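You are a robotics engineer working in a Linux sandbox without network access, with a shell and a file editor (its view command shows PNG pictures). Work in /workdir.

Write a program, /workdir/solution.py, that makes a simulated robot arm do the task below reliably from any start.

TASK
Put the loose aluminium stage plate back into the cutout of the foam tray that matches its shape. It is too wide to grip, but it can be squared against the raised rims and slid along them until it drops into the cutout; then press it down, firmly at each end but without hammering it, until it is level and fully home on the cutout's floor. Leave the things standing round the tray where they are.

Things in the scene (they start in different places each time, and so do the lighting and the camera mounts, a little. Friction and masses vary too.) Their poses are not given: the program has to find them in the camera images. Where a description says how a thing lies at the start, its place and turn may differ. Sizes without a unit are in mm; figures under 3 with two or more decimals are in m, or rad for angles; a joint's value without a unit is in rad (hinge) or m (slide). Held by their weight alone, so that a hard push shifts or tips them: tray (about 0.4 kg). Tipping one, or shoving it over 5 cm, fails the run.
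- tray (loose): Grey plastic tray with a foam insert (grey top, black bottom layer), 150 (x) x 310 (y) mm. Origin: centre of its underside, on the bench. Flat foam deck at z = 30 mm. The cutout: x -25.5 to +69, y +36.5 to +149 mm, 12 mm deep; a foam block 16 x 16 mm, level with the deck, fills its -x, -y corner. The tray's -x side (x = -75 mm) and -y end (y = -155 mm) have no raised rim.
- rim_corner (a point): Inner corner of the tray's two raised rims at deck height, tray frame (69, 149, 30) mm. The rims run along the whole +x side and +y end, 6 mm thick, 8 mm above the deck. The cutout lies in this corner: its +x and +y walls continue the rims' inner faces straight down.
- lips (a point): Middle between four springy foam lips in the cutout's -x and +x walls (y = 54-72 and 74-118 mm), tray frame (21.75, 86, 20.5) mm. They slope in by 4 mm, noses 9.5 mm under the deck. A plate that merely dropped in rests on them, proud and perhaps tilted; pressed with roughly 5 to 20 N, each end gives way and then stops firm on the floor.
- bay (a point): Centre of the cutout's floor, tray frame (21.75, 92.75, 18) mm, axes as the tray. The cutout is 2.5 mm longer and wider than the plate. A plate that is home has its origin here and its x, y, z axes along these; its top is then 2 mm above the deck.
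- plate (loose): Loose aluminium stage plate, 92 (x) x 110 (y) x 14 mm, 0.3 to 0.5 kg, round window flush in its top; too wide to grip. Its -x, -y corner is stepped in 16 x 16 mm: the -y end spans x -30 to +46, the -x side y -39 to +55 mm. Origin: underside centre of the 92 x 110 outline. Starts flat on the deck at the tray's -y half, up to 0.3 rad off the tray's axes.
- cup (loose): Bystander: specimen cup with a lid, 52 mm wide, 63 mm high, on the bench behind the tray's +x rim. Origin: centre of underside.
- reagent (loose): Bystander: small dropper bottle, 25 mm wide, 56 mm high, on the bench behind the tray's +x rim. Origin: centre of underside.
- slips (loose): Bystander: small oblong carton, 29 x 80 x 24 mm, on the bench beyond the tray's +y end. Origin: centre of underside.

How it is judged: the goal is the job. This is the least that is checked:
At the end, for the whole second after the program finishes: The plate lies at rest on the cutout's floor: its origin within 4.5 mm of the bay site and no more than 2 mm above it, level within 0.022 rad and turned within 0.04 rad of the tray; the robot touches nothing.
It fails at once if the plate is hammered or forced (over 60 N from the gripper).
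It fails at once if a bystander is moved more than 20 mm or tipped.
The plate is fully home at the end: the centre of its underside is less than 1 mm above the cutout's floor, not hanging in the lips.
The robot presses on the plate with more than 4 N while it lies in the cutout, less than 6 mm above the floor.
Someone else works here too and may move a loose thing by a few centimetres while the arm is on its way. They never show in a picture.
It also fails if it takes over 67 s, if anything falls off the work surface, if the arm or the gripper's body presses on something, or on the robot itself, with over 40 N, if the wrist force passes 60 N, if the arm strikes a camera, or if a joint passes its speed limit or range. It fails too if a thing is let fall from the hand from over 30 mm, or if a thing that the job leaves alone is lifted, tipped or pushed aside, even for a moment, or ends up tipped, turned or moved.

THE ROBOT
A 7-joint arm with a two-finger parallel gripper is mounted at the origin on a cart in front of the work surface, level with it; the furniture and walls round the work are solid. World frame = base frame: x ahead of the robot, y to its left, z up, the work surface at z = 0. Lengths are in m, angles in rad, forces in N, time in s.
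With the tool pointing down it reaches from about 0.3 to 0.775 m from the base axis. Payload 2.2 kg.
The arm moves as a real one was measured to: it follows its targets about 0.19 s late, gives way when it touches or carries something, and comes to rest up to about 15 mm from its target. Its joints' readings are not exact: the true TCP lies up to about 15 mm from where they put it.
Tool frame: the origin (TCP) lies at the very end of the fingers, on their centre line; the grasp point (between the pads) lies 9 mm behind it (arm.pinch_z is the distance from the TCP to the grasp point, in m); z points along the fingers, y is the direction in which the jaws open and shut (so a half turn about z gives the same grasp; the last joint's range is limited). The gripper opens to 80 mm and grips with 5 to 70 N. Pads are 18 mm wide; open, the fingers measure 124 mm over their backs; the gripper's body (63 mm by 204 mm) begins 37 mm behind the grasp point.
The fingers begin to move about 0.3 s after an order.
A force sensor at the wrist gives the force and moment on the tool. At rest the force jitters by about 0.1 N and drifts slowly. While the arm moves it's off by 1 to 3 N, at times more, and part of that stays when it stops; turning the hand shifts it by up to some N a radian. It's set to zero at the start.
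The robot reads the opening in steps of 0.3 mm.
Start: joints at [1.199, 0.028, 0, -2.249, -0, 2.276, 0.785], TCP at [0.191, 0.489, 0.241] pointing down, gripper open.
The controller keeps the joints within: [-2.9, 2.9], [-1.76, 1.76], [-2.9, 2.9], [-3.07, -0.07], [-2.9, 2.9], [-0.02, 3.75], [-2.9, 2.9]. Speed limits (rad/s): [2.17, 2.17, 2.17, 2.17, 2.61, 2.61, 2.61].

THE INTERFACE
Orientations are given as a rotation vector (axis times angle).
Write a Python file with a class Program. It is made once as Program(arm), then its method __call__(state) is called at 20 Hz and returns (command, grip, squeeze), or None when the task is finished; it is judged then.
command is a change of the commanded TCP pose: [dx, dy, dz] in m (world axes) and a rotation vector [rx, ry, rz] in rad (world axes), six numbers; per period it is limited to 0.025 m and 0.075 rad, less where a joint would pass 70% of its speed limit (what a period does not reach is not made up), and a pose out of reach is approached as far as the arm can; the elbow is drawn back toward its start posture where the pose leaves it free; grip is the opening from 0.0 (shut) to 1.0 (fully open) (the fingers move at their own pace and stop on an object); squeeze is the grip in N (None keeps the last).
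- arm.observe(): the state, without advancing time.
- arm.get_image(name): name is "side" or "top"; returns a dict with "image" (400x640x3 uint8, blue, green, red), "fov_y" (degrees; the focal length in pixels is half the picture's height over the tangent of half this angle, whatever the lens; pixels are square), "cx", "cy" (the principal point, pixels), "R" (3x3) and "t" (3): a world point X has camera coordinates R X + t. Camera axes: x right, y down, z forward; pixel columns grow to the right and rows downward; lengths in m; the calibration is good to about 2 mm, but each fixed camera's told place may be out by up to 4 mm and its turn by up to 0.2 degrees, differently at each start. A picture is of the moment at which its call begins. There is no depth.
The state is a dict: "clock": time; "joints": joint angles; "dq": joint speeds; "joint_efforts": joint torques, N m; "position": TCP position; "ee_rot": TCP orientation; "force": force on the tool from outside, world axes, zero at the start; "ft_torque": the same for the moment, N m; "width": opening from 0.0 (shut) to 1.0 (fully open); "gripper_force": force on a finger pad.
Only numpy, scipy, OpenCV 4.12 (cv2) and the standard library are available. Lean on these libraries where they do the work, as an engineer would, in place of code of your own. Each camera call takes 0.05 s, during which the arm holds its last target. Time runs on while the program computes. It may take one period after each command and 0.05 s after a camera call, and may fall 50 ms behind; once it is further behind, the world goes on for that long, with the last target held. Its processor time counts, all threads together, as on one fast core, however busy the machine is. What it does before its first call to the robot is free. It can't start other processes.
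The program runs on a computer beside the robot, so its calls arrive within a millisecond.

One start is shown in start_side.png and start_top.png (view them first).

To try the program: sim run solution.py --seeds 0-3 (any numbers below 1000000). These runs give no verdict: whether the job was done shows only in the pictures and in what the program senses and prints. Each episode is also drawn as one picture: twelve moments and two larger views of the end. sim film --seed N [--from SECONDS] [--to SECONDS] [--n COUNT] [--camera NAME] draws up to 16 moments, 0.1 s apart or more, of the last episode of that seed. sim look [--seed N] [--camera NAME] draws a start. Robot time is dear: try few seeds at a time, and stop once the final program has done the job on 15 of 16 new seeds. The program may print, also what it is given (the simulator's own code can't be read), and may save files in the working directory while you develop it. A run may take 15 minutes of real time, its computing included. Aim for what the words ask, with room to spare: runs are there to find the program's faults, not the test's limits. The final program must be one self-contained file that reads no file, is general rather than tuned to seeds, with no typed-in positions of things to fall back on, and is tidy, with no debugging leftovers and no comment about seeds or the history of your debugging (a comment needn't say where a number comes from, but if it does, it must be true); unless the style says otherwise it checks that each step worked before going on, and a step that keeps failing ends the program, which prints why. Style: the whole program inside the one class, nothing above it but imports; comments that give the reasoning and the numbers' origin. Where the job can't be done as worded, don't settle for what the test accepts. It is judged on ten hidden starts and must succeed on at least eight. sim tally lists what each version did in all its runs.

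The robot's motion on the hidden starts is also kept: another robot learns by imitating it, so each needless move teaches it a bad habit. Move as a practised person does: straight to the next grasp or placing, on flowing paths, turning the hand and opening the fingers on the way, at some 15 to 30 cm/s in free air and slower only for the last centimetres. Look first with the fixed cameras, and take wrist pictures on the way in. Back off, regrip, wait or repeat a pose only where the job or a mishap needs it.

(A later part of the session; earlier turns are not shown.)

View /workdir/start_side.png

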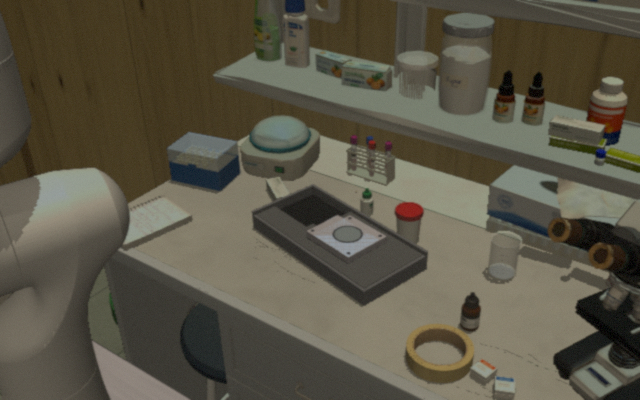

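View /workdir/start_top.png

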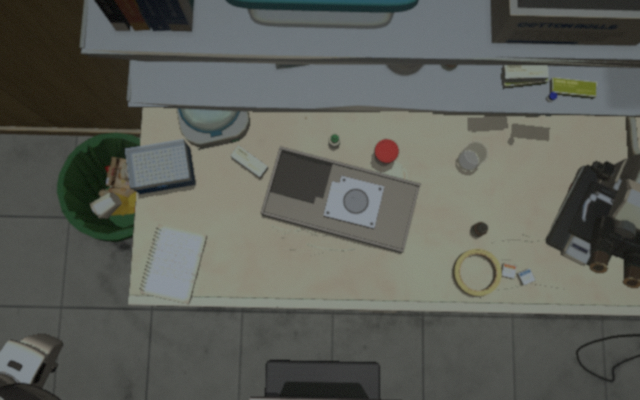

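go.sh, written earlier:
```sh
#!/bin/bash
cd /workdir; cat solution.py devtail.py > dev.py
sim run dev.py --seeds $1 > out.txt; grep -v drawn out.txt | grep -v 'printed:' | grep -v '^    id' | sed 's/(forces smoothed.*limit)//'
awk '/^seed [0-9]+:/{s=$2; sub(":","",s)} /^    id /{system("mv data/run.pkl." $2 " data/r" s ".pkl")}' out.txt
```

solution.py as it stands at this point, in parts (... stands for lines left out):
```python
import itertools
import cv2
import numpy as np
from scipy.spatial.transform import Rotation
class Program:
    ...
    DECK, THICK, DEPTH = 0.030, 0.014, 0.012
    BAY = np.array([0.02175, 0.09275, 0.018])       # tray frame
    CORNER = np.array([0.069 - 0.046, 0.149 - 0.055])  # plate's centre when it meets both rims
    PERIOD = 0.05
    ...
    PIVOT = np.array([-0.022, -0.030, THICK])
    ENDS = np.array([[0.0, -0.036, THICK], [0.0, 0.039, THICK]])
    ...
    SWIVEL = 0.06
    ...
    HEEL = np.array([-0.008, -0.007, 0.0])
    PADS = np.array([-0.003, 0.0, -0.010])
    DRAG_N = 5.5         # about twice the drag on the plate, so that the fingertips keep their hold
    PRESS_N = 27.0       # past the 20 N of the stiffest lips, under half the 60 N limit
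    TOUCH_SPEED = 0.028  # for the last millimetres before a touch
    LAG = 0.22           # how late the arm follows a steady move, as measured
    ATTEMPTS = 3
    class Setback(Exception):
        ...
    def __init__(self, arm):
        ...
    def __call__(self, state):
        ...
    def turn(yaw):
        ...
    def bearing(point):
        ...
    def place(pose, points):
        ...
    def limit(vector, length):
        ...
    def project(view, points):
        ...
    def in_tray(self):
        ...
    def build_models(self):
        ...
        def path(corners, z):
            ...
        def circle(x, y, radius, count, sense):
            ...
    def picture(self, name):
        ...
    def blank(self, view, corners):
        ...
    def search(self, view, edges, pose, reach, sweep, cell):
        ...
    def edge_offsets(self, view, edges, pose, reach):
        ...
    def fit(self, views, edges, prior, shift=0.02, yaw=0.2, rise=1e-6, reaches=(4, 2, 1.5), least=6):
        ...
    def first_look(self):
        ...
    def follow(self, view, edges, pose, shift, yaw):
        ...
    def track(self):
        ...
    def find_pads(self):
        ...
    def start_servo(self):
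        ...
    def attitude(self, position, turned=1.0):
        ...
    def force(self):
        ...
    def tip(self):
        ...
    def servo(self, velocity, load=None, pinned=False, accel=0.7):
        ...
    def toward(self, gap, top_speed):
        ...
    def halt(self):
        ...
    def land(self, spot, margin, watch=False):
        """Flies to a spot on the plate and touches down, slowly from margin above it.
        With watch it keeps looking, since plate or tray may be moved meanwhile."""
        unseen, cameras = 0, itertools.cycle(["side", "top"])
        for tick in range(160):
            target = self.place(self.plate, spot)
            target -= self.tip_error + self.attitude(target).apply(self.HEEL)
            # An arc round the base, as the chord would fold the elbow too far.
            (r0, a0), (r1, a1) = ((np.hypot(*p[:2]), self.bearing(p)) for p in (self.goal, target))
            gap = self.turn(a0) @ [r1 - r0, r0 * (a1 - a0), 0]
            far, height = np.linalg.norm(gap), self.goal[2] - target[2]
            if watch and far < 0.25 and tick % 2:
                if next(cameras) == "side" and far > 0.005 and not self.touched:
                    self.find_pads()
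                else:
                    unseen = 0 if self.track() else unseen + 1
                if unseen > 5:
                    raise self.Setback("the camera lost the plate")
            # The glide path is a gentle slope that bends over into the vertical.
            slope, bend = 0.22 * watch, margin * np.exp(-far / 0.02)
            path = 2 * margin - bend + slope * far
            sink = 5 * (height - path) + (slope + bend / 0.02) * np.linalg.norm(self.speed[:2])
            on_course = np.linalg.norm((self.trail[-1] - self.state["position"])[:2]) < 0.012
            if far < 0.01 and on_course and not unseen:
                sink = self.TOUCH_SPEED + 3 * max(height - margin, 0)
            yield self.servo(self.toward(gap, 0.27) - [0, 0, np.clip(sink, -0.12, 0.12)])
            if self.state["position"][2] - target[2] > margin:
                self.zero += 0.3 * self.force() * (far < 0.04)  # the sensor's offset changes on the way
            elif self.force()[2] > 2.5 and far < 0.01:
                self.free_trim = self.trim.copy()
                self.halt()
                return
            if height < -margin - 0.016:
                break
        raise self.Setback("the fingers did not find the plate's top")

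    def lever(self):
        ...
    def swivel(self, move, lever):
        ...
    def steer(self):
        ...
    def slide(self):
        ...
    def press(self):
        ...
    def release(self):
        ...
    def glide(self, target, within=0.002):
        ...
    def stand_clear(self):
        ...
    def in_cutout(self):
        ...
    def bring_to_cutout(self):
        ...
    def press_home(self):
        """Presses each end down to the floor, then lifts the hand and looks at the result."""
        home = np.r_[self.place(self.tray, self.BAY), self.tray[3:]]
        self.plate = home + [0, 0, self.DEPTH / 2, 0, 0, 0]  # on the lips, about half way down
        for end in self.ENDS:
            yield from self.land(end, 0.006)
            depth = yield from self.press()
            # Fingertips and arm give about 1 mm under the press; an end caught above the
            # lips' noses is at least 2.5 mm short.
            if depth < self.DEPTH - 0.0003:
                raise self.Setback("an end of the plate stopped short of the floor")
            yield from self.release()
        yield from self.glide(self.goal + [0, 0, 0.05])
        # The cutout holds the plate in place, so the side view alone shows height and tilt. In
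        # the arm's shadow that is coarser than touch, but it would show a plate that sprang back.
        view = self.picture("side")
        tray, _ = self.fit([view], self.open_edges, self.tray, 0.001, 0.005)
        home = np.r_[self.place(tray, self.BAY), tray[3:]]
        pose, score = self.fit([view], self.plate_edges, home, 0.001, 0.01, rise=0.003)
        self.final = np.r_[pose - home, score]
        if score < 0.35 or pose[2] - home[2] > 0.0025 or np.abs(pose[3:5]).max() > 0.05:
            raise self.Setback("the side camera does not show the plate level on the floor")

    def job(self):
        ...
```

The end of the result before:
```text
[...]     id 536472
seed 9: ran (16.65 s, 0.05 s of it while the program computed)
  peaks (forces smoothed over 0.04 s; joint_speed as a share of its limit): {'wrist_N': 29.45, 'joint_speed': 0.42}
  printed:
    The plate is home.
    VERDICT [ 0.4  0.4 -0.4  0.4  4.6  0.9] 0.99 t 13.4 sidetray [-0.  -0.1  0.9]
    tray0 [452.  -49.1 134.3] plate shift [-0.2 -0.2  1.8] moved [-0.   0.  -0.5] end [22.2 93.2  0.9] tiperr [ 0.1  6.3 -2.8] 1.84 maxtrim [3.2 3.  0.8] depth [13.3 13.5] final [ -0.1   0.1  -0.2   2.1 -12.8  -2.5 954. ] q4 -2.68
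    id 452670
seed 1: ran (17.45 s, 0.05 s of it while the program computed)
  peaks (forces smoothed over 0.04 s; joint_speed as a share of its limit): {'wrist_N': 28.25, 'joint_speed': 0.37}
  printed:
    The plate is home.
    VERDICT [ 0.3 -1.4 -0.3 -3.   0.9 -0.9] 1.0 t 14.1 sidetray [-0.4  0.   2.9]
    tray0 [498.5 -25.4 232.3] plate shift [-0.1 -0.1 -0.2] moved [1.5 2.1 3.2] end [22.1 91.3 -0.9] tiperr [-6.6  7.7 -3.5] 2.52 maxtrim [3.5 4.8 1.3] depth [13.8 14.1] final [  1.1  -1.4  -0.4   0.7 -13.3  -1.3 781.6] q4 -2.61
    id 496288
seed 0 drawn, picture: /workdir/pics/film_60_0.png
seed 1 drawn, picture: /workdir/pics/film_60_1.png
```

```bash
cd /workdir && python3 show.py 9 2 0 14 | cut -c1-170
```

View /workdir/pics/film_60_1.png

```text
0.15 land tcp [-186.1  568.3  242. ] 2 e [-1.5  1.  -0.1] F [-0.   0.  -0.1] pl [ -5.3 -44.   30.    0.    0.  253.9] tr [0. 0. 0.]
0.25 land tcp [-186.   568.3  242. ] 2 e [-8.7  5.8 -0.4] F [-0.3  0.   0.1] pl [ -5.3 -44.   30.    0.    0.  253.9] tr [0. 0. 0.]
0.35 land tcp [-184.1  567.2  242. ] 2 e [-19.6  13.5   0.3] F [-0.5  0.3 -0. ] pl [ -5.3 -44.   30.    0.    0.  253.9] tr [0. 0. 0.]
0.45 land tcp [-177.6  563.5  242. ] 2 e [-31.   22.8   3.6] F [-1.1  0.2 -0.2] pl [ -5.3 -44.   30.    0.    0.  253.9] tr [0. 0. 0.]
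0.55 land tcp [-165.8  555.9  241.4] 1 e [-39.7  32.1  10.1] F [-0.5  0.8  0.5] pl [ -5.3 -44.   30.    0.    0.  253.9] tr [0. 0. 0.]
0.65 land tcp [-148.7  544.3  238.7] 7 e [-42.6  38.7  14.9] F [-0.5  1.2  1.6] pl [ -5.3 -44.   30.    0.    0.  253.9] tr [0. 0. 0.]
0.75 land tcp [-128.5  528.3  233.2] 17 e [-41.2  42.   16.4] F [-0.2  0.1  0.6] pl [ -5.3 -44.   30.    0.    0.  253.9] tr [0. 0. 0.]
0.85 land tcp [-108.2  509.5  226.1] 30 e [-38.8  43.4  16.1] F [0.8 0.4 0.3] pl [ -5.3 -44.   30.    0.    0.  253.9] tr [0. 0. 0.]
0.95 land tcp [-89.  490.  218.9] 43 e [-36.4  45.   15.5] F [ 0.6 -0.  -0.2] pl [ -5.3 -44.   30.    0.    0.  253.9] tr [0. 0. 0.]
1.05 land tcp [-71.  470.4 212.3] 58 e [-34.   47.5  15.5] F [ 0.1 -0.1 -0. ] pl [ -5.3 -44.   30.    0.    0.  253.9] tr [0. 0. 0.]
1.15 land tcp [-54.  450.4 206.1] 74 e [-31.4  50.2  15.7] F [ 0.6 -0.4 -0.3] pl [ -5.3 -44.   30.    0.    0.  253.9] tr [0. 0. 0.]
1.25 land tcp [-38.  429.1 199.8] 90 e [-28.7  52.5  15.8] F [-0.5  0.1 -0.6] pl [ -5.3 -44.   30.    0.    0.  253.9] tr [0. 0. 0.]
1.35 land tcp [-23.2 406.5 193.2] 107 e [-25.7  54.2  15.6] F [ 0.7 -0.2 -0.3] pl [ -5.3 -44.   30.    0.    0.  253.9] tr [0. 0. 0.]
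1.45 land tcp [ -9.7 382.8 186.6] 123 e [-22.7  55.4  15.4] F [-0.2  0.1  0.1] pl [ -5.3 -44.   30.    0.    0.  253.9] tr [0. 0. 0.]
1.55 land tcp [  2.6 358.3 180.1] 138 e [-19.7  56.3  15.2] F [ 0.3 -1.2 -0.3] pl [ -5.3 -44.   30.    0.    0.  253.9] tr [0. 0. 0.]
1.65 land tcp [ 13.4 333.2 173.8] 153 e [-16.6  57.   15.2] F [-0.7 -0.8  0.4] pl [ -5.3 -44.   30.    0.    0.  253.9] tr [0. 0. 0.]
1.75 land tcp [ 22.6 307.9 167.6] 167 e [-13.7  57.9  15.3] F [ 0.3 -1.2 -0.5] pl [ -5.3 -44.   30.    0.    0.  253.9] tr [0. 0. 0.]
1.85 land tcp [ 30.4 282.3 161.3] 180 e [-10.8  58.9  15.4] F [-0.1 -1.3  0.1] pl [ -5.3 -44.   30.    0.    0.  253.9] tr [0. 0. 0.]
1.95 land tcp [ 36.7 256.4 155.1] 190 e [-7.9 59.8 15.4] F [-0.4 -1.2 -0.6] pl [ -5.3 -44.   30.    0.    0.  253.9] tr [0. 0. 0.]
2.05 land tcp [ 41.6 230.2 148.8] 199 e [-4.9 60.5 15.3] F [ 0.1 -0.3 -0. ] pl [ -5.3 -44.   30.    0.    0.  253.9] tr [0. 0. 0.]
2.15 land tcp [ 45.  203.7 142.5] 206 e [-1.8 61.  15.3] F [ 0.2  0.  -0.1] pl [ -5.3 -44.   30.    0.    0.  253.9] tr [0. 0. 0.]
2.30 land tcp [ 47.6 164.1 133.2] 211 e [ 3.5 61.7 16.2] F [-1.2 -1.3 -0.2] pl [ -5.3 -44.   30.    0.    0.  253.9] tr [0. 0. 0.]
2.45 land tcp [ 47.3 128.6 125.1] 210 e [13.2 65.4 20.2] F [ 0.2 -0.   0.5] pl [ -5.2 -44.   30.    0.    0.  254.6] tr [-0.1  0.  -0.2]
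2.60 land tcp [ 42.1  91.4 115.5] 207 e [19.7 66.9 20.1] F [-0.1 -0.4 -0.3] pl [ -5.2 -44.   30.    0.    0.  254.6] tr [-0.1  0.  -0.2]
2.75 land tcp [ 29.7  55.1 103.7] 200 e [16.  69.6 14.4] F [-0.3 -0.8  0.2] pl [ -5.1 -43.8  30.    0.    0.  254.3] tr [-0.1  0.  -0.5]
2.90 land tcp [18.2 18.1 94.6] 191 e [14.9 65.2 13.9] F [0.2 0.6 0.3] pl [ -5.1 -43.8  30.    0.    0.  254.3] tr [-0.1  0.  -0.5]
3.05 land tcp [  8.  -19.8  88.6] 184 e [14.5 49.8 18.6] F [-0.2 -1.1  0.2] pl [ -5.1 -43.8  30.    0.    0.  253.8] tr [-0.   0.  -0.8]
3.20 land tcp [ -4.9 -54.1  80.2] 178 e [ 6.4 25.1 21.1] F [ 0.1 -0.7  0.1] pl [ -5.1 -43.8  30.    0.    0.  253.8] tr [-0.   0.  -0.8]
3.35 land tcp [-14.8 -74.7  68.9] 170 e [-2.8  7.  11.6] F [-0.4 -0.5  0.4] pl [ -5.5 -44.1  30.    0.    0.  254.5] tr [ 0.   0.  -0.6]
3.50 land tcp [-17.8 -80.7  59.3] 165 e [-5.4  1.9  0.5] F [-0.1  0.5 -0.5] pl [ -5.6 -44.2  30.    0.    0.  255.5] tr [-0.  -0.  -0.6]
3.65 land tcp [-15.9 -80.8  57.7] 165 e [-3.3  2.1  3.1] F [0.4 1.5 0. ] pl [ -5.6 -44.1  30.    0.    0.  254.8] tr [-0.   0.  -0.6]
3.80 land tcp [-13.9 -80.4  58.3] 169 e [-1.3  2.6  8. ] F [ 0.3  0.9 -0.2] pl [ -5.6 -44.2  30.    0.    0.  255.6] tr [ 0.   0.  -0.6]
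3.95 land tcp [-13.8 -79.8  55.8] 172 e [-1.2  3.2  9.6] F [ 0.4  1.  -0.1] pl [ -5.6 -44.2  30.    0.    0.  255.3] tr [ 0.   0.  -0.5]
4.10 land tcp [-15.7 -81.2  50.4] 172 e [-3.1  1.9  8.4] F [ 0.2  0.9 -0.5] pl [ -5.5 -44.2  30.    0.    0.  256.1] tr [-0.   0.  -0.5]
4.25 slide tcp [-14.6 -82.   49.4] 176 e [-0.4 -4.5  0.3] F [-2.2  1.8  5.8] pl [ -5.  -44.6  30.    0.    0.  264.7] tr [ 0.   0.  -0.5]
4.40 slide tcp [-14.  -81.5  49.5] 176 e [ -2.2 -11.6   0.4] F [-1.5 -0.4  4. ] pl [ -4.5 -44.5  30.    0.    0.  269.8] tr [ 0.  -0.  -0.5]
4.55 slide tcp [-12.2 -78.9  49.5] 178 e [ -2.9 -16.9   0.3] F [-1.  -1.5  5.7] pl [ -3.4 -43.3  30.    0.    0.  270.9] tr [-0.   0.  -0.5]
4.70 slide tcp [ -8.8 -71.5  49.5] 181 e [ -2.  -17.3   0.3] F [-0.8 -1.8  4.7] pl [ -0.3 -37.9  30.    0.    0.  261.1] tr [ 0.   0.  -0.3]
4.85 slide tcp [ -4.9 -61.7  49.4] 184 e [ -0.6 -15.4   0.2] F [-0.7 -1.1  5.2] pl [  4.1 -28.9  30.    0.    0.  238.7] tr [ 0.   0.  -0.7]
5.00 slide tcp [ -2.  -54.   49.4] 187 e [ -0.2 -15.6   0.2] F [-0.7 -1.3  5.1] pl [  7.9 -20.4  30.    0.    0.  216.7] tr [ 0.   0.  -0.5]
5.15 slide tcp [  0.2 -47.9  49.3] 189 e [ -0.4 -17.4   0.2] F [-1.1 -1.7  5.9] pl [ 10.7 -14.4  30.    0.    0.  199.6] tr [ 0.   0.  -0.6]
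5.30 slide tcp [  2.6 -40.7  49.2] 191 e [ -0.4 -19.1   0.1] F [-0.7 -2.1  6.3] pl [ 13.4  -8.3  30.    0.    0.  175.6] tr [ 0.   0.  -0.4]
5.45 slide tcp [  5.  -31.9  49. ] 193 e [  0.3 -19.3  -0.1] F [-1.8 -2.3  9.7] pl [ 16.9  -0.9  29.8   0.    0.  120.3] tr [-0.   0.  -0.7]
5.60 slide tcp [  7.3 -22.3  49.1] 195 e [  1.4 -20.1  -0. ] F [-0.3 -1.9  6.4] pl [20.3  6.3 29.9  0.   0.  46.4] tr [-0.   0.1 -0.7]
5.75 slide tcp [  8.2 -11.2  49. ] 195 e [  1.4 -19.4  -0.1] F [-0.7 -2.4  7.5] pl [22.7 15.8 29.9  0.   0.   2. ] tr [ 0.   0.1 -0.5]
5.90 slide tcp [ 8.  -0.9 49. ] 195 e [  0.7 -19.7  -0.2] F [-0.3 -1.6  5.5] pl [22.5 26.3 29.9  0.   0.   2. ] tr [ 0.   0.1 -0.7]
6.05 slide tcp [ 7.7  8.7 48.9] 195 e [  0.  -20.5  -0.3] F [-0.2 -1.7  6.3] pl [22.2 36.  29.8  0.   0.  -5.8] tr [ 0.   0.1 -0.4]
6.20 slide tcp [ 7.7 18.4 48.8] 195 e [ -0.2 -21.3  -0.3] F [-0.6 -1.6  5.4] pl [22.2 45.3 29.8  0.   0.  -5. ] tr [-0.   0.1 -0.3]
6.35 slide tcp [ 8.  28.7 49.1] 197 e [ -0.1 -20.8  -0. ] F [-0.5 -1.4  4.8] pl [22.2 55.1 30.   0.   0.  -2.2] tr [-0.   0.1 -0.2]
6.50 slide tcp [ 8.  40.3 48.7] 199 e [ -0.3 -15.3  -0.4] F [ 0.9 -0.5  4.9] pl [21.4 66.2 29.9  0.   0.  21.5] tr [-0.   0.1 -0.2]
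6.65 slide tcp [ 7.6 50.1 48.1] 202 e [-0.9 -9.2 -1.1] F [-0.2  0.1  4. ] pl [21.1 76.7 29.2  0.   0.  20.2] tr [-0.   0.1 -0.2]
6.80 slide tcp [ 7.1 54.8 47.6] 204 e [-1.7 -7.2 -1.5] F [-0.  -0.5  3.1] pl [20.6 82.8 28.7  0.   0.  10.6] tr [ 0.   0.  -0.3]
6.95 slide tcp [ 6.8 56.7 47.5] 205 e [-2.  -8.  -1.7] F [-0.1 -1.1  2.9] pl [20.4 84.9 28.5  0.   0.   6. ] tr [ 0.   0.  -0.3]
7.10 slide tcp [ 6.8 59.  47.1] 208 e [-2.  -8.4 -2. ] F [-0.5 -1.3  4. ] pl [20.5 86.7 28.2  0.   0.   4.2] tr [ 0.   0.  -0.1]
7.25 slide tcp [ 7.2 62.3 46.7] 210 e [-1.7 -7.7 -2.4] F [-0.7 -1.1  3.7] pl [20.7 89.4 27.8  0.   0.   4.6] tr [ 0.   0.1 -0.2]
7.40 relea tcp [ 6.2 67.9 43.9] 206 e [-0.4  1.9 -6.2] F [0.3 0.5 0.2] pl [20.5 91.7 26.1  0.   0.  -0.1] tr [ 0.   0.  -0.2]
7.50 relea tcp [ 5.6 70.9 41.2] 206 e [ -1.    4.9 -13.9] F [-0.  -1.5  1.8] pl [20.5 91.7 26.1  0.   0.  -0.1] tr [ 0.   0.  -0.2]
7.60 land tcp [ 7.1 68.6 43.3] 209 e [ -3.3   5.6 -14.9] F [-0.3  1.5 -1. ] pl [21.7 92.8 24.   0.   0.   0. ] tr [ 0.   0.  -0.2]
7.70 land tcp [10.8 63.7 49.4] 217 e [-7.8  7.4 -7.8] F [-0.1  0.7 -0.1] pl [21.7 92.8 24.   0.   0.   0. ] tr [ 0.   0.  -0.2]
7.80 land tcp [15.1 59.  55.8] 221 e [-9.4  7.9  2.3] F [ 0.1  0.3 -0.2] pl [21.7 92.8 24.   0.   0.   0. ] tr [ 0.   0.  -0.2]
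7.90 land tcp [20.5 55.4 59.2] 224 e [-6.9  7.   9.6] F [0.3 0.3 0. ] pl [21.7 92.8 24.   0.   0.   0. ] tr [ 0.   0.  -0.2]
8.00 land tcp [24.7 52.6 58.6] 226 e [-4.2  5.4 11.9] F [0.  0.2 0.1] pl [21.7 92.8 24.   0.   0.   0. ] tr [ 0.   0.  -0.2]
8.10 land tcp [26.7 49.3 54.5] 221 e [-2.8  2.8 10.5] F [-0.3 -0.2 -0.2] pl [21.7 92.8 24.   0.   0.   0. ] tr [ 0.   0.  -0.2]
8.20 land tcp [27.9 46.3 49.3] 215 e [-2.   0.1  8.2] F [-0.1 -0.2 -0.4] pl [21.7 92.8 24.   0.   0.   0. ] tr [ 0.   0.  -0.2]
8.30 land tcp [29.1 44.4 45.2] 210 e [-0.9 -1.7  6.9] F [ 0.  -0.2 -0.3] pl [21.7 92.8 24.   0.   0.   0. ] tr [ 0.   0.  -0.2]
8.40 land tcp [30.4 43.9 42.5] 207 e [ 0.3 -2.1  6.9] F [-0.9 -0.3  1.7] pl [21.7 92.8 24.   0.   0.   0. ] tr [ 0.   0.  -0.2]
8.50 press tcp [31.1 43.8 41.4] 207 e [ 0.2 -0.1 -0.4] F [-1.9 -0.4  3.6] pl [21.7 92.8 24.   0.   0.   0. ] tr [ 0.   0.  -0.2]
8.60 press tcp [30.8 43.7 40.5] 206 e [-0.1 -0.2 -1.3] F [-1.2 -0.4  5.4] pl [21.7 92.8 24.   0.   0.   0. ] tr [ 0.   0.  -0.2]
8.70 press tcp [30.2 43.7 38. ] 208 e [-0.7 -0.2 -3.8] F [-0.4  0.5  7.9] pl [21.7 92.8 24.   0.   0.   0. ] tr [ 0.   0.  -0.2]
8.80 press tcp [30.6 43.8 36.6] 216 e [-0.3 -0.  -5.3] F [-4.8  0.1 16.1] pl [21.7 92.8 24.   0.   0.   0. ] tr [ 0.   0.  -0.2]
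8.90 press tcp [30.4 43.9 36.6] 221 e [-0.5  0.  -5.2] F [ 0.1 -0.3 12. ] pl [21.7 92.8 24.   0.   0.   0. ] tr [ 0.   0.  -0.2]
9.00 press tcp [30.4 43.9 36.4] 227 e [-0.5  0.1 -5.4] F [-2.6  0.4 19.9] pl [21.7 92.8 24.   0.   0.   0. ] tr [ 0.   0.  -0.2]
9.10 press tcp [30.3 44.  36.3] 232 e [-0.7  0.2 -5.5] F [-2.5  0.4 22.7] pl [21.7 92.8 24.   0.   0.   0. ] tr [ 0.   0.  -0.2]
9.20 press tcp [30.1 44.1 36.3] 236 e [-0.8  0.2 -5.6] F [-1.5  0.2 25.2] pl [21.7 92.8 24.   0.   0.   0. ] tr [ 0.   0.  -0.2]
9.30 press tcp [30.1 44.1 36.1] 237 e [-0.9  0.3 -5.7] F [-2.2 -0.1 28.9] pl [21.7 92.8 24.   0.   0.   0. ] tr [ 0.   0.  -0.2]
9.40 relea tcp [30.  44.1 36.1] 238 e [0. 0. 0.] F [-2.4 -0.3 29.2] pl [21.7 92.8 24.   0.   0.   0. ] tr [ 0.   0.  -0.2]
9.50 relea tcp [30.1 44.2 36.1] 238 e [0. 0. 0.] F [-3.  -0.9 29.2] pl [21.7 92.8 24.   0.   0.   0. ] tr [ 0.   0.  -0.2]
9.60 relea tcp [30.2 44.1 36.4] 238 e [ 0.2 -0.   0.3] F [-3.  -0.8 22.6] pl [21.7 92.8 24.   0.   0.   0. ] tr [ 0.   0.  -0.2]
9.70 relea tcp [30.4 44.1 36.6] 236 e [ 0.3 -0.1 -1.2] F [-1.5 -0.4 15.6] pl [21.7 92.8 24.   0.   0.   0. ] tr [ 0.   0.  -0.2]
9.80 relea tcp [30.6 43.9 36.9] 231 e [ 0.5 -0.2 -6. ] F [-1.6 -0.1  8.5] pl [21.7 92.8 24.   0.   0.   0. ] tr [ 0.   0.  -0.2]
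9.90 land tcp [30.9 43.8 37.6] 220 e [  0.7  -2.1 -10.2] F [-0.  -0.1  0.3] pl [21.7 92.8 24.   0.   0.   0. ] tr [ 0.   0.  -0.2]
10.00 land tcp [32.7 43.9 40. ] 217 e [  1.8 -10.7 -12.3] F [ 0.   0.  -0.3] pl [21.7 92.8 24.   0.   0.   0. ] tr [ 0.   0.  -0.2]
10.10 land tcp [34.4 46.3 43.9] 217 e [  2.6 -23.7 -11.1] F [-0.6 -0.8  0. ] pl [21.7 92.8 24.   0.   0.   0. ] tr [ 0.   0.  -0.2]
10.20 land tcp [36.7 53.6 48.4] 219 e [  4.6 -35.3  -5.9] F [-0.  -0.8  0.3] pl [21.7 92.8 24.   0.   0.   0. ] tr [ 0.   0.  -0.2]
10.30 land tcp [38.3 67.3 52.3] 223 e [  6.7 -36.6  -0.5] F [ 0.5 -0.8  0.1] pl [21.7 92.8 24.   0.   0.   0. ] tr [ 0.   0.  -0.2]
10.40 land tcp [37.7 85.5 53.3] 226 e [  6.8 -27.1   2.5] F [0.4 0.5 0. ] pl [21.7 92.8 24.   0.   0.   0. ] tr [ 0.   0.  -0.2]
10.50 land tcp [ 35.1 102.5  51.7] 223 e [  4.5 -14.3   2. ] F [-0.4  0.6 -0.2] pl [21.7 92.8 24.   0.   0.   0. ] tr [ 0.   0.  -0.2]
10.60 land tcp [ 32.4 113.6  50.2] 219 e [ 1.9 -5.3  1.1] F [-0.2  0.3 -0. ] pl [21.7 92.8 24.   0.   0.   0. ] tr [ 0.   0.  -0.2]
10.70 land tcp [ 31.5 118.9  49.7] 219 e [ 1.1 -1.1  0.8] F [ 0.2 -0.   0.1] pl [21.7 92.8 24.   0.   0.   0. ] tr [ 0.   0.  -0.2]
10.80 land tcp [ 31.4 120.2  49.7] 219 e [ 1.1 -0.2  3.6] F [ 0.1 -0.2  0. ] pl [21.7 92.8 24.   0.   0.   0. ] tr [ 0.   0.  -0.2]
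10.90 land tcp [ 31.2 120.2  49.4] 218 e [ 1.  -0.4  6.1] F [ 0.2 -0.2  0.2] pl [21.7 92.8 24.   0.   0.   0. ] tr [ 0.   0.  -0.2]
11.00 land tcp [ 30.4 120.2  48. ] 216 e [ 0.2 -0.6  7.5] F [ 0.2 -0.3  0.1] pl [21.7 92.8 24.   0.   0.   0. ] tr [ 0.   0.  -0.2]
11.10 land tcp [ 28.8 120.1  45.3] 210 e [-1.4 -0.7  7.7] F [-0.1  0.1  0.2] pl [21.7 92.8 24.   0.   0.   0. ] tr [ 0.   0.  -0.2]
11.20 land tcp [ 27.6 120.2  42.5] 208 e [-2.6 -0.7  7.6] F [ 0.1 -0.5 -0.1] pl [21.7 92.8 24.   0.   0.   0. ] tr [ 0.   0.  -0.2]
11.30 land tcp [ 27.1 120.6  39.7] 208 e [-3.1 -0.3  7.6] F [-0.2 -0.2  0.1] pl [21.7 92.8 24.   0.   0.   0. ] tr [ 0.   0.  -0.2]
11.40 land tcp [ 27.2 121.2  37. ] 209 e [-3.   0.3  7.7] F [-0.1 -0.4 -0. ] pl [21.7 92.8 24.   0.   0.   0. ] tr [ 0.   0.  -0.2]
11.50 press tcp [ 28.  121.3  36.5] 213 e [0.3 0.1 0.2] F [-3.3 -1.1  5.4] pl [21.7 92.8 24.   0.   0.   0. ] tr [ 0.   0.  -0.2]
11.60 press tcp [ 28.1 121.3  36.4] 215 e [0.3 0.1 0.1] F [-3.6 -0.9  7.1] pl [21.7 92.8 24.   0.   0.   0. ] tr [ 0.   0.  -0.2]
11.70 press tcp [ 27.9 121.4  36.3] 224 e [ 0.2  0.1 -0.1] F [-3.6 -0.4 12. ] pl [21.7 92.8 24.   0.   0.   0. ] tr [ 0.   0.  -0.2]
11.80 press tcp [ 27.7 121.5  36.3] 237 e [-0.   0.3 -0.1] F [-2.   0.2 13.7] pl [21.7 92.8 24.   0.   0.   0. ] tr [ 0.   0.  -0.2]
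11.90 press tcp [ 27.6 121.6  36.2] 246 e [-0.1  0.4 -0.2] F [-2.2 -0.2 17.3] pl [21.7 92.8 24.   0.   0.   0. ] tr [ 0.   0.  -0.2]
12.00 press tcp [ 27.5 121.7  36.1] 250 e [-0.2  0.4 -0.3] F [-1.9 -0.4 20.3] pl [21.7 92.8 24.   0.   0.   0. ] tr [ 0.   0.  -0.2]
12.10 press tcp [ 27.4 121.7  36. ] 251 e [-0.3  0.4 -0.4] F [-1.6 -0.2 23.2] pl [21.7 92.8 24.   0.   0.   0. ] tr [ 0.   0.  -0.2]
12.20 press tcp [ 27.3 121.7  35.9] 251 e [-0.4  0.4 -0.5] F [-1.9 -0.  26.3] pl [21.7 92.8 24.   0.   0.   0. ] tr [ 0.   0.  -0.2]
12.30 press tcp [ 27.2 121.7  35.8] 251 e [-0.5  0.4 -0.6] F [-1.6 -0.2 28.5] pl [21.7 92.8 24.   0.   0.   0. ] tr [ 0.   0.  -0.2]
12.40 relea tcp [ 27.2 121.7  35.8] 251 e [0. 0. 0.] F [-1.7 -0.5 28.9] pl [21.7 92.8 24.   0.   0.   0. ] tr [ 0.   0.  -0.2]
12.50 relea tcp [ 27.3 121.7  35.9] 251 e [0.1 0.  0.1] F [-1.7 -0.9 25.5] pl [21.7 92.8 24.   0.   0.   0. ] tr [ 0.   0.  -0.2]
12.60 relea tcp [ 27.5 121.7  36.1] 252 e [0.3 0.  0.4] F [-1.9 -1.4 18.8] pl [21.7 92.8 24.   0.   0.   0. ] tr [ 0.   0.  -0.2]
12.70 relea tcp [ 27.7 121.6  36.4] 249 e [ 0.4 -0.  -3.6] F [-2.2 -1.1 13. ] pl [21.7 92.8 24.   0.   0.   0. ] tr [ 0.   0.  -0.2]
12.80 relea tcp [ 27.9 121.5  36.8] 240 e [ 0.7 -0.2 -8.2] F [-1.9 -0.1  2.6] pl [21.7 92.8 24.   0.   0.   0. ] tr [ 0.   0.  -0.2]
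12.90 glide tcp [ 29.2 121.   38.1] 231 e [  2.   -0.7 -17.1] F [-0.3 -0.3  0.1] pl [21.7 92.8 24.   0.   0.   0. ] tr [ 0.   0.  -0.2]
13.00 glide tcp [ 31.5 120.4  41.5] 231 e [  4.2  -1.3 -29.5] F [-0.  -0.2 -0.5] pl [21.7 92.8 24.   0.   0.   0. ] tr [ 0.   0.  -0.2]
13.10 glide tcp [ 33.1 120.2  47.8] 229 e [  5.9  -1.5 -35.3] F [-0.6  0.2 -0.9] pl [21.7 92.8 24.   0.   0.   0. ] tr [ 0.   0.  -0.2]
13.20 glide tcp [ 35.7 120.5  59. ] 227 e [  8.4  -1.2 -30.2] F [-0.9 -0.6 -0.2] pl [21.7 92.8 24.   0.   0.   0. ] tr [ 0.   0.  -0.2]
13.30 glide tcp [ 38.3 121.   73.2] 229 e [ 11.1  -0.6 -19. ] F [ 0.1 -0.4  0.7] pl [21.7 92.8 24.   0.   0.   0. ] tr [ 0.   0.  -0.2]
13.45 job tcp [ 38.7 121.4  89.3] 235 e [13.3 -6.7 -7.2] F [0.1 0.1 0.6] pl [21.7 92.8 24.   0.   0.   0. ] tr [ 0.   0.  -0.2]
13.55 job tcp [ 36.9 121.3  93.1] 236 e [ 14.8 -18.3  -8.1] F [ 0.1 -0.6  0.4] pl [21.7 92.8 24.   0.   0.   0. ] tr [ 0.   0.  -0.2]
13.65 job tcp [ 33.6 125.3  93.6] 235 e [ 16.6 -32.2 -14. ] F [ 0.3 -1.2 -0.4] pl [21.7 92.8 24.   0.   0.   0. ] tr [ 0.   0.  -0.2]
13.75 job tcp [ 29.9 136.8  94.8] 232 e [ 19.4 -43.6 -20.4] F [ 0.2 -0.9 -0.9] pl [21.7 92.8 24.   0.   0.   0. ] tr [ 0.   0.  -0.2]
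13.85 job tcp [ 26.2 154.5  99.5] 230 e [ 22.2 -48.9 -23.4] F [ 0.4 -0.8 -0.9] pl [21.7 92.8 24.   0.   0.   0. ] tr [ 0.   0.  -0.2]
13.95 job tcp [ 21.7 176.5 107.5] 230 e [ 24.2 -49.8 -23.1] F [ 0.2 -0.3  0.4] pl [21.7 92.8 24.   0.   0.   0. ] tr [ 0.   0.  -0.2]
```

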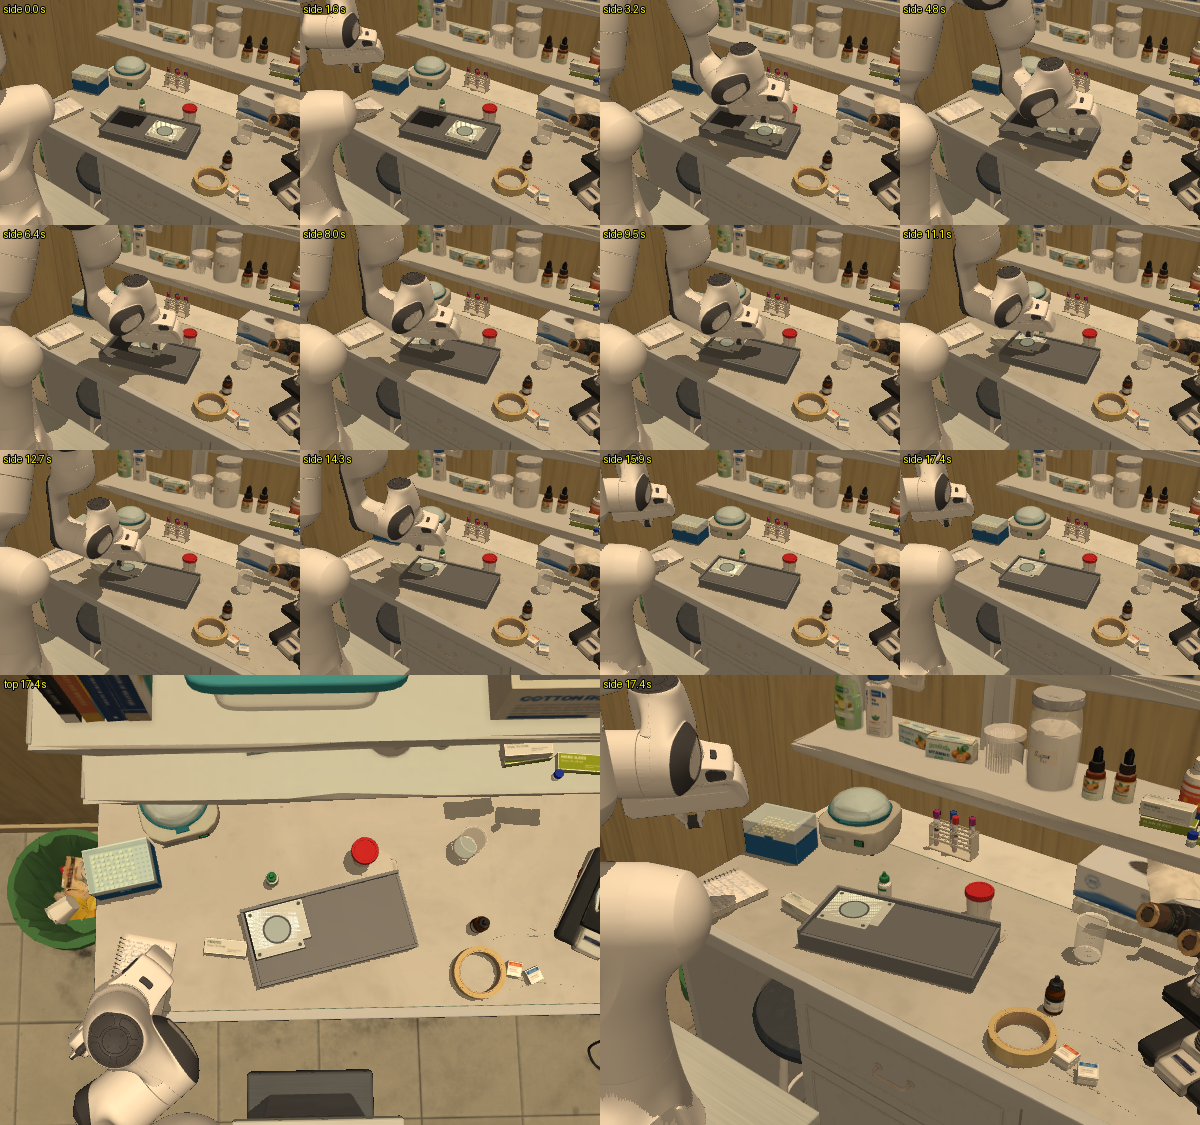

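```bash
cd /workdir && cat > hov.py <<'E'
import sys,pickle,numpy as np
np.set_printoptions(precision=1,suppress=True,linewidth=220)
for sd in sys.argv[1:]:
    log,_=pickle.load(open(f'data/r{sd}.pkl','rb')); print(sd)
    for l in log:
        L=l['loc']
        if l['phase']=='slide': break
        if L.get('far',1)<.07: print('%.2f'%l['st']['clock'],'far %.1f h %.1f path %.1f sink %.0f'%tuple(1e3*L[k] for k in('far','height','path','sink')),L['on_course'],L['unseen'],'z %.1f goal %.1f sent %.1f'%(l['st']['position'][2]*1e3,l['goal'][2]*1e3,l['sent'][2]*1e3),'trim',l['trim'][:3]*1e3,'te',l['tip_error']*1e3)
E
python3 hov.py 9 0 1
```

```text
9
2.90 far 48.2 h 37.6 path 37.4 sink 69 False 0 z 94.6 goal 80.7 sent 79.6 trim [-0.5  0.4  0.1] te [-2.2  2.6  0. ]
3.00 far 37.8 h 34.4 path 34.2 sink 69 False 0 z 90.7 goal 73.9 sent 71.8 trim [-0.5  0.4  0.1] te [-2.2  2.6  0. ]
3.05 far 20.3 h 27.5 path 27.4 sink 83 False 0 z 88.6 goal 70.0 sent 67.3 trim [-0.5  0.4  0.1] te [-2.2  2.6  0. ]
3.15 far 13.3 h 23.6 path 23.7 sink 81 False 0 z 83.5 goal 61.9 sent 58.8 trim [-0.4  0.5  0.1] te [-3.1  3.8 -0.1]
3.20 far 6.3 h 15.4 path 19.2 sink 40 False 0 z 80.2 goal 59.0 sent 55.9 trim [-0.3  0.7  0.1] te [-3.1  3.8 -0.1]
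3.30 far 3.6 h 12.6 path 17.1 sink 22 False 0 z 72.8 goal 56.8 sent 54.1 trim [0.1 1.7 0.1] te [-3.1  3.8 -0.1]
3.35 far 1.9 h 10.4 path 15.7 sink -8 False 0 z 68.9 goal 57.2 sent 55.5 trim [0.4 2.  0.1] te [-3.1  3.8 -0.1]
3.45 far 1.3 h 10.8 path 15.2 sink -12 False 0 z 61.7 goal 58.4 sent 59.7 trim [0.5 2.2 0.2] te [-3.1  3.8 -0.1]
3.50 far 0.7 h 12.0 path 14.6 sink -6 False 0 z 59.3 goal 58.7 sent 60.7 trim [0.6 2.3 0.2] te [-3.1  3.8 -0.1]
3.60 far 0.5 h 12.3 path 14.4 sink 28 True 0 z 57.2 goal 55.9 sent 55.4 trim [1.2 2.7 0.6] te [-3.1  3.8 -0.1]
3.65 far 0.1 h 9.5 path 14.1 sink 28 True 0 z 57.7 goal 54.5 sent 53.5 trim [1.4 2.9 0.7] te [-3.1  3.8 -0.1]
3.75 far 0.1 h 8.1 path 14.1 sink 28 True 0 z 58.4 goal 51.7 sent 49.4 trim [1.8 3.  0.7] te [-3.1  3.8 -0.1]
3.80 far 0.1 h 5.3 path 14.1 sink 28 True 0 z 58.3 goal 50.3 sent 47.5 trim [1.9 2.9 0.7] te [-3.1  3.8 -0.1]
3.90 far 0.1 h 3.9 path 14.1 sink 28 True 0 z 57.1 goal 47.5 sent 44.0 trim [2.1 2.7 0.4] te [-3.1  3.8 -0.1]
3.95 far 0.0 h 1.1 path 14.0 sink 28 True 0 z 55.8 goal 46.1 sent 42.6 trim [2.2 2.6 0.4] te [-3.1  3.8 -0.1]
4.05 far 0.0 h -0.3 path 14.0 sink 28 True 0 z 52.3 goal 43.3 sent 40.2 trim [2.5 2.4 0.3] te [-3.1  3.8 -0.1]
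4.10 far 0.0 h -3.1 path 14.0 sink 28 True 0 z 50.4 goal 41.9 sent 39.1 trim [2.6 2.4 0.3] te [-3.1  3.8 -0.1]
0
2.95 far 60.8 h 40.8 path 40.7 sink 67 False 0 z 106.3 goal 88.0 sent 86.2 trim [-0.9  1.3  0.2] te [-2.5  0.4 -3. ]
3.05 far 49.3 h 37.5 path 37.6 sink 64 False 0 z 100.1 goal 81.6 sent 80.4 trim [-0.9  1.3  0.2] te [-2.5  0.4 -3. ]
3.10 far 29.5 h 31.1 path 31.3 sink 74 False 0 z 96.8 goal 78.0 sent 75.4 trim [-0.9  1.3  0.2] te [-2.5  0.4 -3. ]
3.20 far 21.3 h 27.5 path 27.9 sink 74 False 0 z 90.0 goal 70.6 sent 68.3 trim [-0.9  1.3  0.2] te [-2.5  0.4 -2.9]
3.25 far 8.5 h 20.2 path 20.7 sink 84 False 0 z 86.5 goal 66.7 sent 64.5 trim [-0.8  1.3  0.2] te [-2.5  0.4 -2.9]
3.35 far 3.9 h 16.2 path 17.3 sink 69 False 0 z 79.7 goal 59.8 sent 57.8 trim [-0.4  2.1  0.3] te [-2.5  0.4 -2.9]
3.40 far 1.5 h 9.3 path 15.3 sink -9 False 0 z 76.1 goal 58.0 sent 56.1 trim [-0.1  2.5  0.3] te [-2.5  0.4 -2.9]
3.50 far 0.6 h 7.6 path 14.6 sink -19 False 0 z 69.2 goal 60.0 sent 61.1 trim [0.4 3.3 0.4] te [-2.5  0.4 -2.9]
3.55 far 0.2 h 9.5 path 14.2 sink -20 False 0 z 65.8 goal 61.0 sent 64.0 trim [0.5 3.5 0.4] te [-2.5  0.4 -2.9]
3.65 far 0.2 h 10.5 path 14.2 sink -17 False 0 z 60.8 goal 62.6 sent 68.5 trim [1.2 4.1 0.9] te [-2.5  0.4 -2.9]
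3.70 far 0.0 h 12.2 path 14.0 sink 28 True 0 z 60.4 goal 61.7 sent 66.2 trim [1.7 4.5 1.1] te [-2.5  0.4 -2.9]
3.80 far 0.0 h 11.3 path 14.0 sink 28 True 0 z 61.7 goal 58.9 sent 58.1 trim [2.4 4.7 1.3] te [-2.5  0.4 -2.9]
3.85 far 0.1 h 8.5 path 14.1 sink 28 True 0 z 62.5 goal 57.5 sent 55.6 trim [2.6 4.7 1.3] te [-2.5  0.4 -2.9]
3.95 far 0.0 h 7.1 path 14.0 sink 28 True 0 z 63.1 goal 54.7 sent 51.5 trim [2.7 4.6 0.9] te [-2.5  0.4 -2.9]
4.00 far 0.1 h 4.3 path 14.0 sink 28 True 0 z 62.5 goal 53.3 sent 49.8 trim [2.8 4.5 0.8] te [-2.5  0.4 -2.9]
4.10 far 0.0 h 2.9 path 14.0 sink 28 True 0 z 60.2 goal 50.5 sent 47.0 trim [2.9 4.3 0.5] te [-2.5  0.4 -2.9]
4.15 far 0.0 h 0.1 path 14.0 sink 28 True 0 z 58.4 goal 49.1 sent 45.8 trim [3.  4.2 0.4] te [-2.5  0.4 -2.9]
4.25 far 0.0 h -1.3 path 14.0 sink 28 True 0 z 54.4 goal 46.3 sent 43.8 trim [3.3 4.  0.4] te [-2.5  0.4 -2.9]
4.30 far 0.0 h -4.1 path 14.0 sink 28 True 0 z 52.5 goal 44.9 sent 42.7 trim [3.5 4.  0.5] te [-2.5  0.4 -2.9]
1
2.90 far 65.7 h 41.5 path 41.9 sink 64 False 0 z 103.2 goal 87.0 sent 85.9 trim [-0.8  1.1  0.2] te [-7.2  7.7 -1.2]
3.00 far 53.8 h 38.4 path 38.9 sink 61 False 0 z 97.9 goal 80.9 sent 80.4 trim [-0.8  1.1  0.2] te [-7.2  7.7 -1.2]
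3.05 far 32.9 h 32.3 path 32.5 sink 72 False 0 z 95.2 goal 77.4 sent 74.9 trim [-0.8  1.1  0.2] te [-7.2  7.7 -1.2]
3.15 far 24.2 h 28.8 path 29.1 sink 73 False 0 z 89.6 goal 70.1 sent 67.5 trim [-0.8  1.1  0.2] te [-7.4  7.1 -2.8]
3.20 far 9.7 h 19.9 path 21.5 sink 83 False 0 z 86.4 goal 66.3 sent 63.6 trim [-0.8  1.1  0.2] te [-7.4  7.1 -2.8]
3.30 far 4.4 h 16.0 path 17.8 sink 73 False 0 z 79.5 goal 58.9 sent 56.5 trim [-0.5  1.7  0.2] te [-7.4  7.1 -2.8]
3.35 far 1.3 h 8.7 path 15.1 sink -2 False 0 z 75.8 goal 56.9 sent 54.6 trim [-0.2  2.1  0.2] te [-7.4  7.1 -2.8]
3.45 far 0.3 h 6.7 path 14.3 sink -17 False 0 z 68.6 goal 58.6 sent 59.4 trim [0.4 3.1 0.3] te [-7.4  7.1 -2.8]
3.50 far 0.3 h 8.4 path 14.2 sink -27 False 0 z 65.1 goal 60.0 sent 63.2 trim [0.5 3.3 0.4] te [-7.4  7.1 -2.8]
3.60 far 0.2 h 9.8 path 14.2 sink -20 False 0 z 59.7 goal 62.1 sent 67.9 trim [1.1 3.9 0.8] te [-7.4  7.1 -2.8]
3.65 far 0.0 h 11.8 path 14.0 sink 28 True 0 z 59.1 goal 61.3 sent 66.1 trim [1.6 4.4 1.1] te [-7.4  7.1 -2.8]
3.75 far 0.0 h 11.1 path 14.0 sink 28 True 0 z 60.5 goal 58.5 sent 58.2 trim [2.3 4.8 1.3] te [-7.4  7.1 -2.8]
3.80 far 0.1 h 8.3 path 14.1 sink 28 True 0 z 61.3 goal 57.1 sent 55.5 trim [2.5 4.8 1.3] te [-7.4  7.1 -2.8]
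3.90 far 0.1 h 6.9 path 14.1 sink 28 True 0 z 61.9 goal 54.3 sent 51.5 trim [2.6 4.7 1.1] te [-7.4  7.1 -2.8]
3.95 far 0.1 h 4.1 path 14.1 sink 28 True 0 z 61.5 goal 52.9 sent 49.8 trim [2.7 4.7 0.9] te [-7.4  7.1 -2.8]
4.05 far 0.1 h 2.7 path 14.1 sink 28 True 0 z 59.7 goal 50.1 sent 46.7 trim [2.8 4.4 0.7] te [-7.4  7.1 -2.8]
4.10 far 0.1 h -0.1 path 14.1 sink 28 True 0 z 58.1 goal 48.7 sent 45.5 trim [2.9 4.3 0.6] te [-7.4  7.1 -2.8]
4.20 far 0.1 h -1.5 path 14.1 sink 28 True 0 z 54.4 goal 45.9 sent 43.3 trim [3.1 4.2 0.5] te [-7.4  7.1 -2.8]
4.25 far 0.1 h -4.3 path 14.1 sink 28 True 0 z 52.5 goal 44.5 sent 42.2 trim [3.2 4.1 0.6] te [-7.4  7.1 -2.8]
```

```bash
cd /workdir && python3 - <<'E'
s=open('solution.py').read()
old=s[s.index("            far, height = np.linalg.norm(gap)"):s.index("            if watch and far < 0.25")]
s=s.replace(old,"""            far = np.linalg.norm(gap)
            height = self.goal[2] + self.PERIOD * self.speed[2] - target[2]  # by the next command
""")
s=s.replace("""            on_course = np.linalg.norm((self.trail[-1] - self.state["position"])[:2]) < 0.012
""","""            above = self.state["position"][2] - target[2] - margin
            miss = np.linalg.norm((self.trail[-1] - self.state["position"])[:2])
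            on_course = miss < 0.012 + max(above, 0)  # a funnel that narrows toward the plate
""")
s=s.replace("""            if self.state["position"][2] - target[2] > margin:
""","""            if above > 0:
""")
s=s.replace("        self.final = np.r_[pose - home, score]\n","")
s=s.replace("pose[2] - home[2] > 0.0025","pose[2] - home[2] > 0.003")
open('solution.py','w').write(s)
E
cat > disttail.py <<'E'

_B2=Program
class Program(_B2):
    # Emulates a move: the belief is offset and frozen until the hand is near.
    def first_look(s):
        super().first_look()
        k=int(abs(s.plate[0])*1e6)%1000; rng=np.random.default_rng(k)
        s.mode=int(open('/workdir/mode.txt').read().split()[0]); s.thr=float(open('/workdir/mode.txt').read().split()[1])
        a=rng.uniform(0,6.28); d=np.r_[.035*np.cos(a),.035*np.sin(a),0,0,0,rng.uniform(-.15,.15)]
        if s.mode==0: s.plate=s.plate+d
        else:
            rel=s.in_tray(); s.tray=s.tray+d; s.plate=np.r_[s.place(s.tray,rel[:3]),0,0,s.tray[5]+rel[5]]
        print('offset',s.mode,s.thr,(d*1e3).round()); s.frozen=True
    def track(s):
        if s.frozen and np.linalg.norm((s.tip()-s.place(s.plate,s.PIVOT))[:2])>s.thr:
            s.picture('top'); return True
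        if s.frozen: print('moved at',s.state['clock'])
        s.frozen=False
        return super().track()
E
sed 's/devtail.py/devtail.py disttail.py/' go.sh > god.sh; chmod +x god.sh
echo 1 0.12 > mode.txt; ./god.sh 16; echo 0 0.05 > mode.txt; ./god.sh 17;  echo 1 0.04 > mode.txt; ./god.sh 18; ./go.sh 10; python3 hov.py 10
```

```text
seed 16: ran (18.6 s)
  peaks : {'wrist_N': 27.25, 'joint_speed': 0.31}
    offset 1 0.12 [ -9. -34.   0.   0.   0.  39.]
    moved at 3.2
    search at 3.20 plate
    search at 3.20 tray
    search at 3.50 plate
    The plate is home.
    VERDICT [0.2 0.7 0.5 0.8 0.7 2. ] 0.97 t 15.1 sidetray [-0.4 -0.2  2.3]
    tray0 [552.3 -66.  -40.4] plate shift [  5.4  34.2 -38.9] moved [  9.   33.8 -39.1] end [21.9 93.4  2. ] tiperr [-3.   3.6 -4.1] 5.26 maxtrim [1.2 3.8 1.3] depth [13.8 13.9] final [0.] q4 -2.45
1 run
seed 17: ran (22.05 s, 0.05 s of it while the program computed)
  peaks : {'wrist_N': 26.65, 'joint_speed': 0.29}
    offset 0 0.05 [ 25.  25.   0.   0.   0. 103.]
    moved at 3.35
    search at 3.35 plate
    search at 3.50 plate
    search at 3.65 plate
    search at 3.80 plate
    search at 3.95 plate
    search at 4.10 plate
    Setback: the camera lost the plate
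    search at 6.00 plate
    search at 7.45 plate
    The plate is home.
    VERDICT [ 1.4  0.5 -0.2 -1.4 -1.6 -7.4] 0.97 t 18.5 sidetray [ 0.4 -0.2 -2.3]
    tray0 [575.1 -43.7 -65.9] plate shift [0. 0. 0.] moved [0.1 0.1 0.3] end [23.2 93.3 -7.4] tiperr [-5.5  6.4 -3.9] 6.04 maxtrim [3.6 4.7 1.2] depth [13.6 13.6] final [0.] q4 -2.42
1 run
seed 18: ran (17.16 s, 0.06 s of it while the program computed)
  peaks : {'wrist_N': 28.87, 'joint_speed': 0.44}
    offset 1 0.04 [ 35.  -2.   0.   0.   0. -21.]
    moved at 3.1583
    search at 3.16 plate
    search at 3.16 tray
    search at 3.31 plate
    The plate is home.
    VERDICT [0.  1.1 0.8 3.4 0.5 0.5] 0.99 t 13.8 sidetray [-0.2 -0.1  1.7]
    tray0 [ 487.2   -5.9 -229.9] plate shift [-34.1   1.7  22.7] moved [-34.9   2.1  21.3] end [21.8 93.8  0.5] tiperr [-3.3 10.  -2.5] 2.81 maxtrim [0.9 2.6 1.1] depth [12.9 12.8] final [0.] q4 -2.72
1 run
seed 10: ran (17.95 s)
  peaks : {'wrist_N': 27.11, 'joint_speed': 0.36}
    The plate is home.
    VERDICT [ 0.3  1.  -0.1  6.1 -0.2  0.8] 0.97 t 14.5 sidetray [-0.2 -0.4  1.4]
    tray0 [ 525.4  -79.8 -177.3] plate shift [-0.3 -0.  -0.4] moved [ 0.   0.  -0.2] end [22.1 93.7  0.8] tiperr [-1.8  6.3 -3.8] 1.1 maxtrim [3.5 3.6 0.8] depth [13.6 13.7] final [0.] q4 -2.53
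1 run
10
3.15 far 50.8 h 37.4 path 38.1 sink 64 True 0 z 103.0 goal 86.4 sent 84.3 trim [-0.5  1.1  0.2] te [-4.6  4.8 -1.7]
3.25 far 40.2 h 34.0 path 35.0 sink 62 True 0 z 97.5 goal 80.2 sent 77.8 trim [-0.5  1.1  0.2] te [-4.6  4.8 -1.7]
3.30 far 22.4 h 27.9 path 28.4 sink 78 True 0 z 94.7 goal 76.6 sent 74.1 trim [-0.5  1.1  0.2] te [-4.6  4.8 -1.7]
3.40 far 15.1 h 23.6 path 24.7 sink 75 True 0 z 88.6 goal 69.0 sent 66.6 trim [-0.3  1.5  0.2] te [-4.3  4.7 -1.8]
3.45 far 6.1 h 16.0 path 19.0 sink 34 True 0 z 85.4 goal 66.4 sent 63.9 trim [-0.1  1.8  0.2] te [-4.3  4.7 -1.8]
3.55 far 3.0 h 14.3 path 16.6 sink 29 True 0 z 78.8 goal 63.4 sent 61.2 trim [0.5 2.7 0.3] te [-4.3  4.7 -1.8]
3.60 far 1.3 h 12.7 path 15.2 sink 3 False 0 z 75.2 goal 63.3 sent 61.3 trim [0.8 3.1 0.3] te [-4.3  4.7 -1.8]
3.70 far 0.9 h 13.8 path 14.8 sink 2 False 0 z 68.8 goal 63.1 sent 61.9 trim [1.  3.3 0.4] te [-4.3  4.7 -1.8]
3.75 far 0.5 h 13.7 path 14.4 sink 1 False 0 z 66.3 goal 63.0 sent 62.0 trim [1.  3.3 0.4] te [-4.3  4.7 -1.8]
3.85 far 0.3 h 13.6 path 14.3 sink 28 True 0 z 63.3 goal 60.2 sent 59.6 trim [1.4 3.5 0.6] te [-4.3  4.7 -1.8]
3.90 far 0.2 h 9.5 path 14.2 sink 28 True 0 z 62.9 goal 58.8 sent 57.9 trim [1.7 3.6 0.8] te [-4.3  4.7 -1.8]
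4.00 far 0.1 h 8.1 path 14.1 sink 28 True 0 z 63.0 goal 56.0 sent 54.0 trim [2.1 3.4 0.8] te [-4.3  4.7 -1.8]
4.05 far 0.0 h 5.3 path 14.0 sink 28 True 0 z 62.9 goal 54.6 sent 52.0 trim [2.2 3.3 0.8] te [-4.3  4.7 -1.8]
4.15 far 0.0 h 3.9 path 14.0 sink 28 True 0 z 61.8 goal 51.8 sent 48.4 trim [2.5 3.1 0.6] te [-4.3  4.7 -1.8]
4.20 far 0.0 h 1.1 path 14.0 sink 28 True 0 z 60.5 goal 50.4 sent 46.9 trim [2.6 3.  0.5] te [-4.3  4.7 -1.8]
4.30 far 0.0 h -0.3 path 14.0 sink 28 True 0 z 57.1 goal 47.6 sent 44.4 trim [3.  2.9 0.4] te [-4.3  4.7 -1.8]
4.35 far 0.0 h -3.1 path 14.0 sink 28 True 0 z 55.1 goal 46.2 sent 43.3 trim [3.1 2.9 0.3] te [-4.3  4.7 -1.8]
4.45 far 0.0 h -4.5 path 14.0 sink 28 True 0 z 51.3 goal 43.4 sent 41.1 trim [3.5 2.9 0.4] te [-4.3  4.7 -1.8]
```

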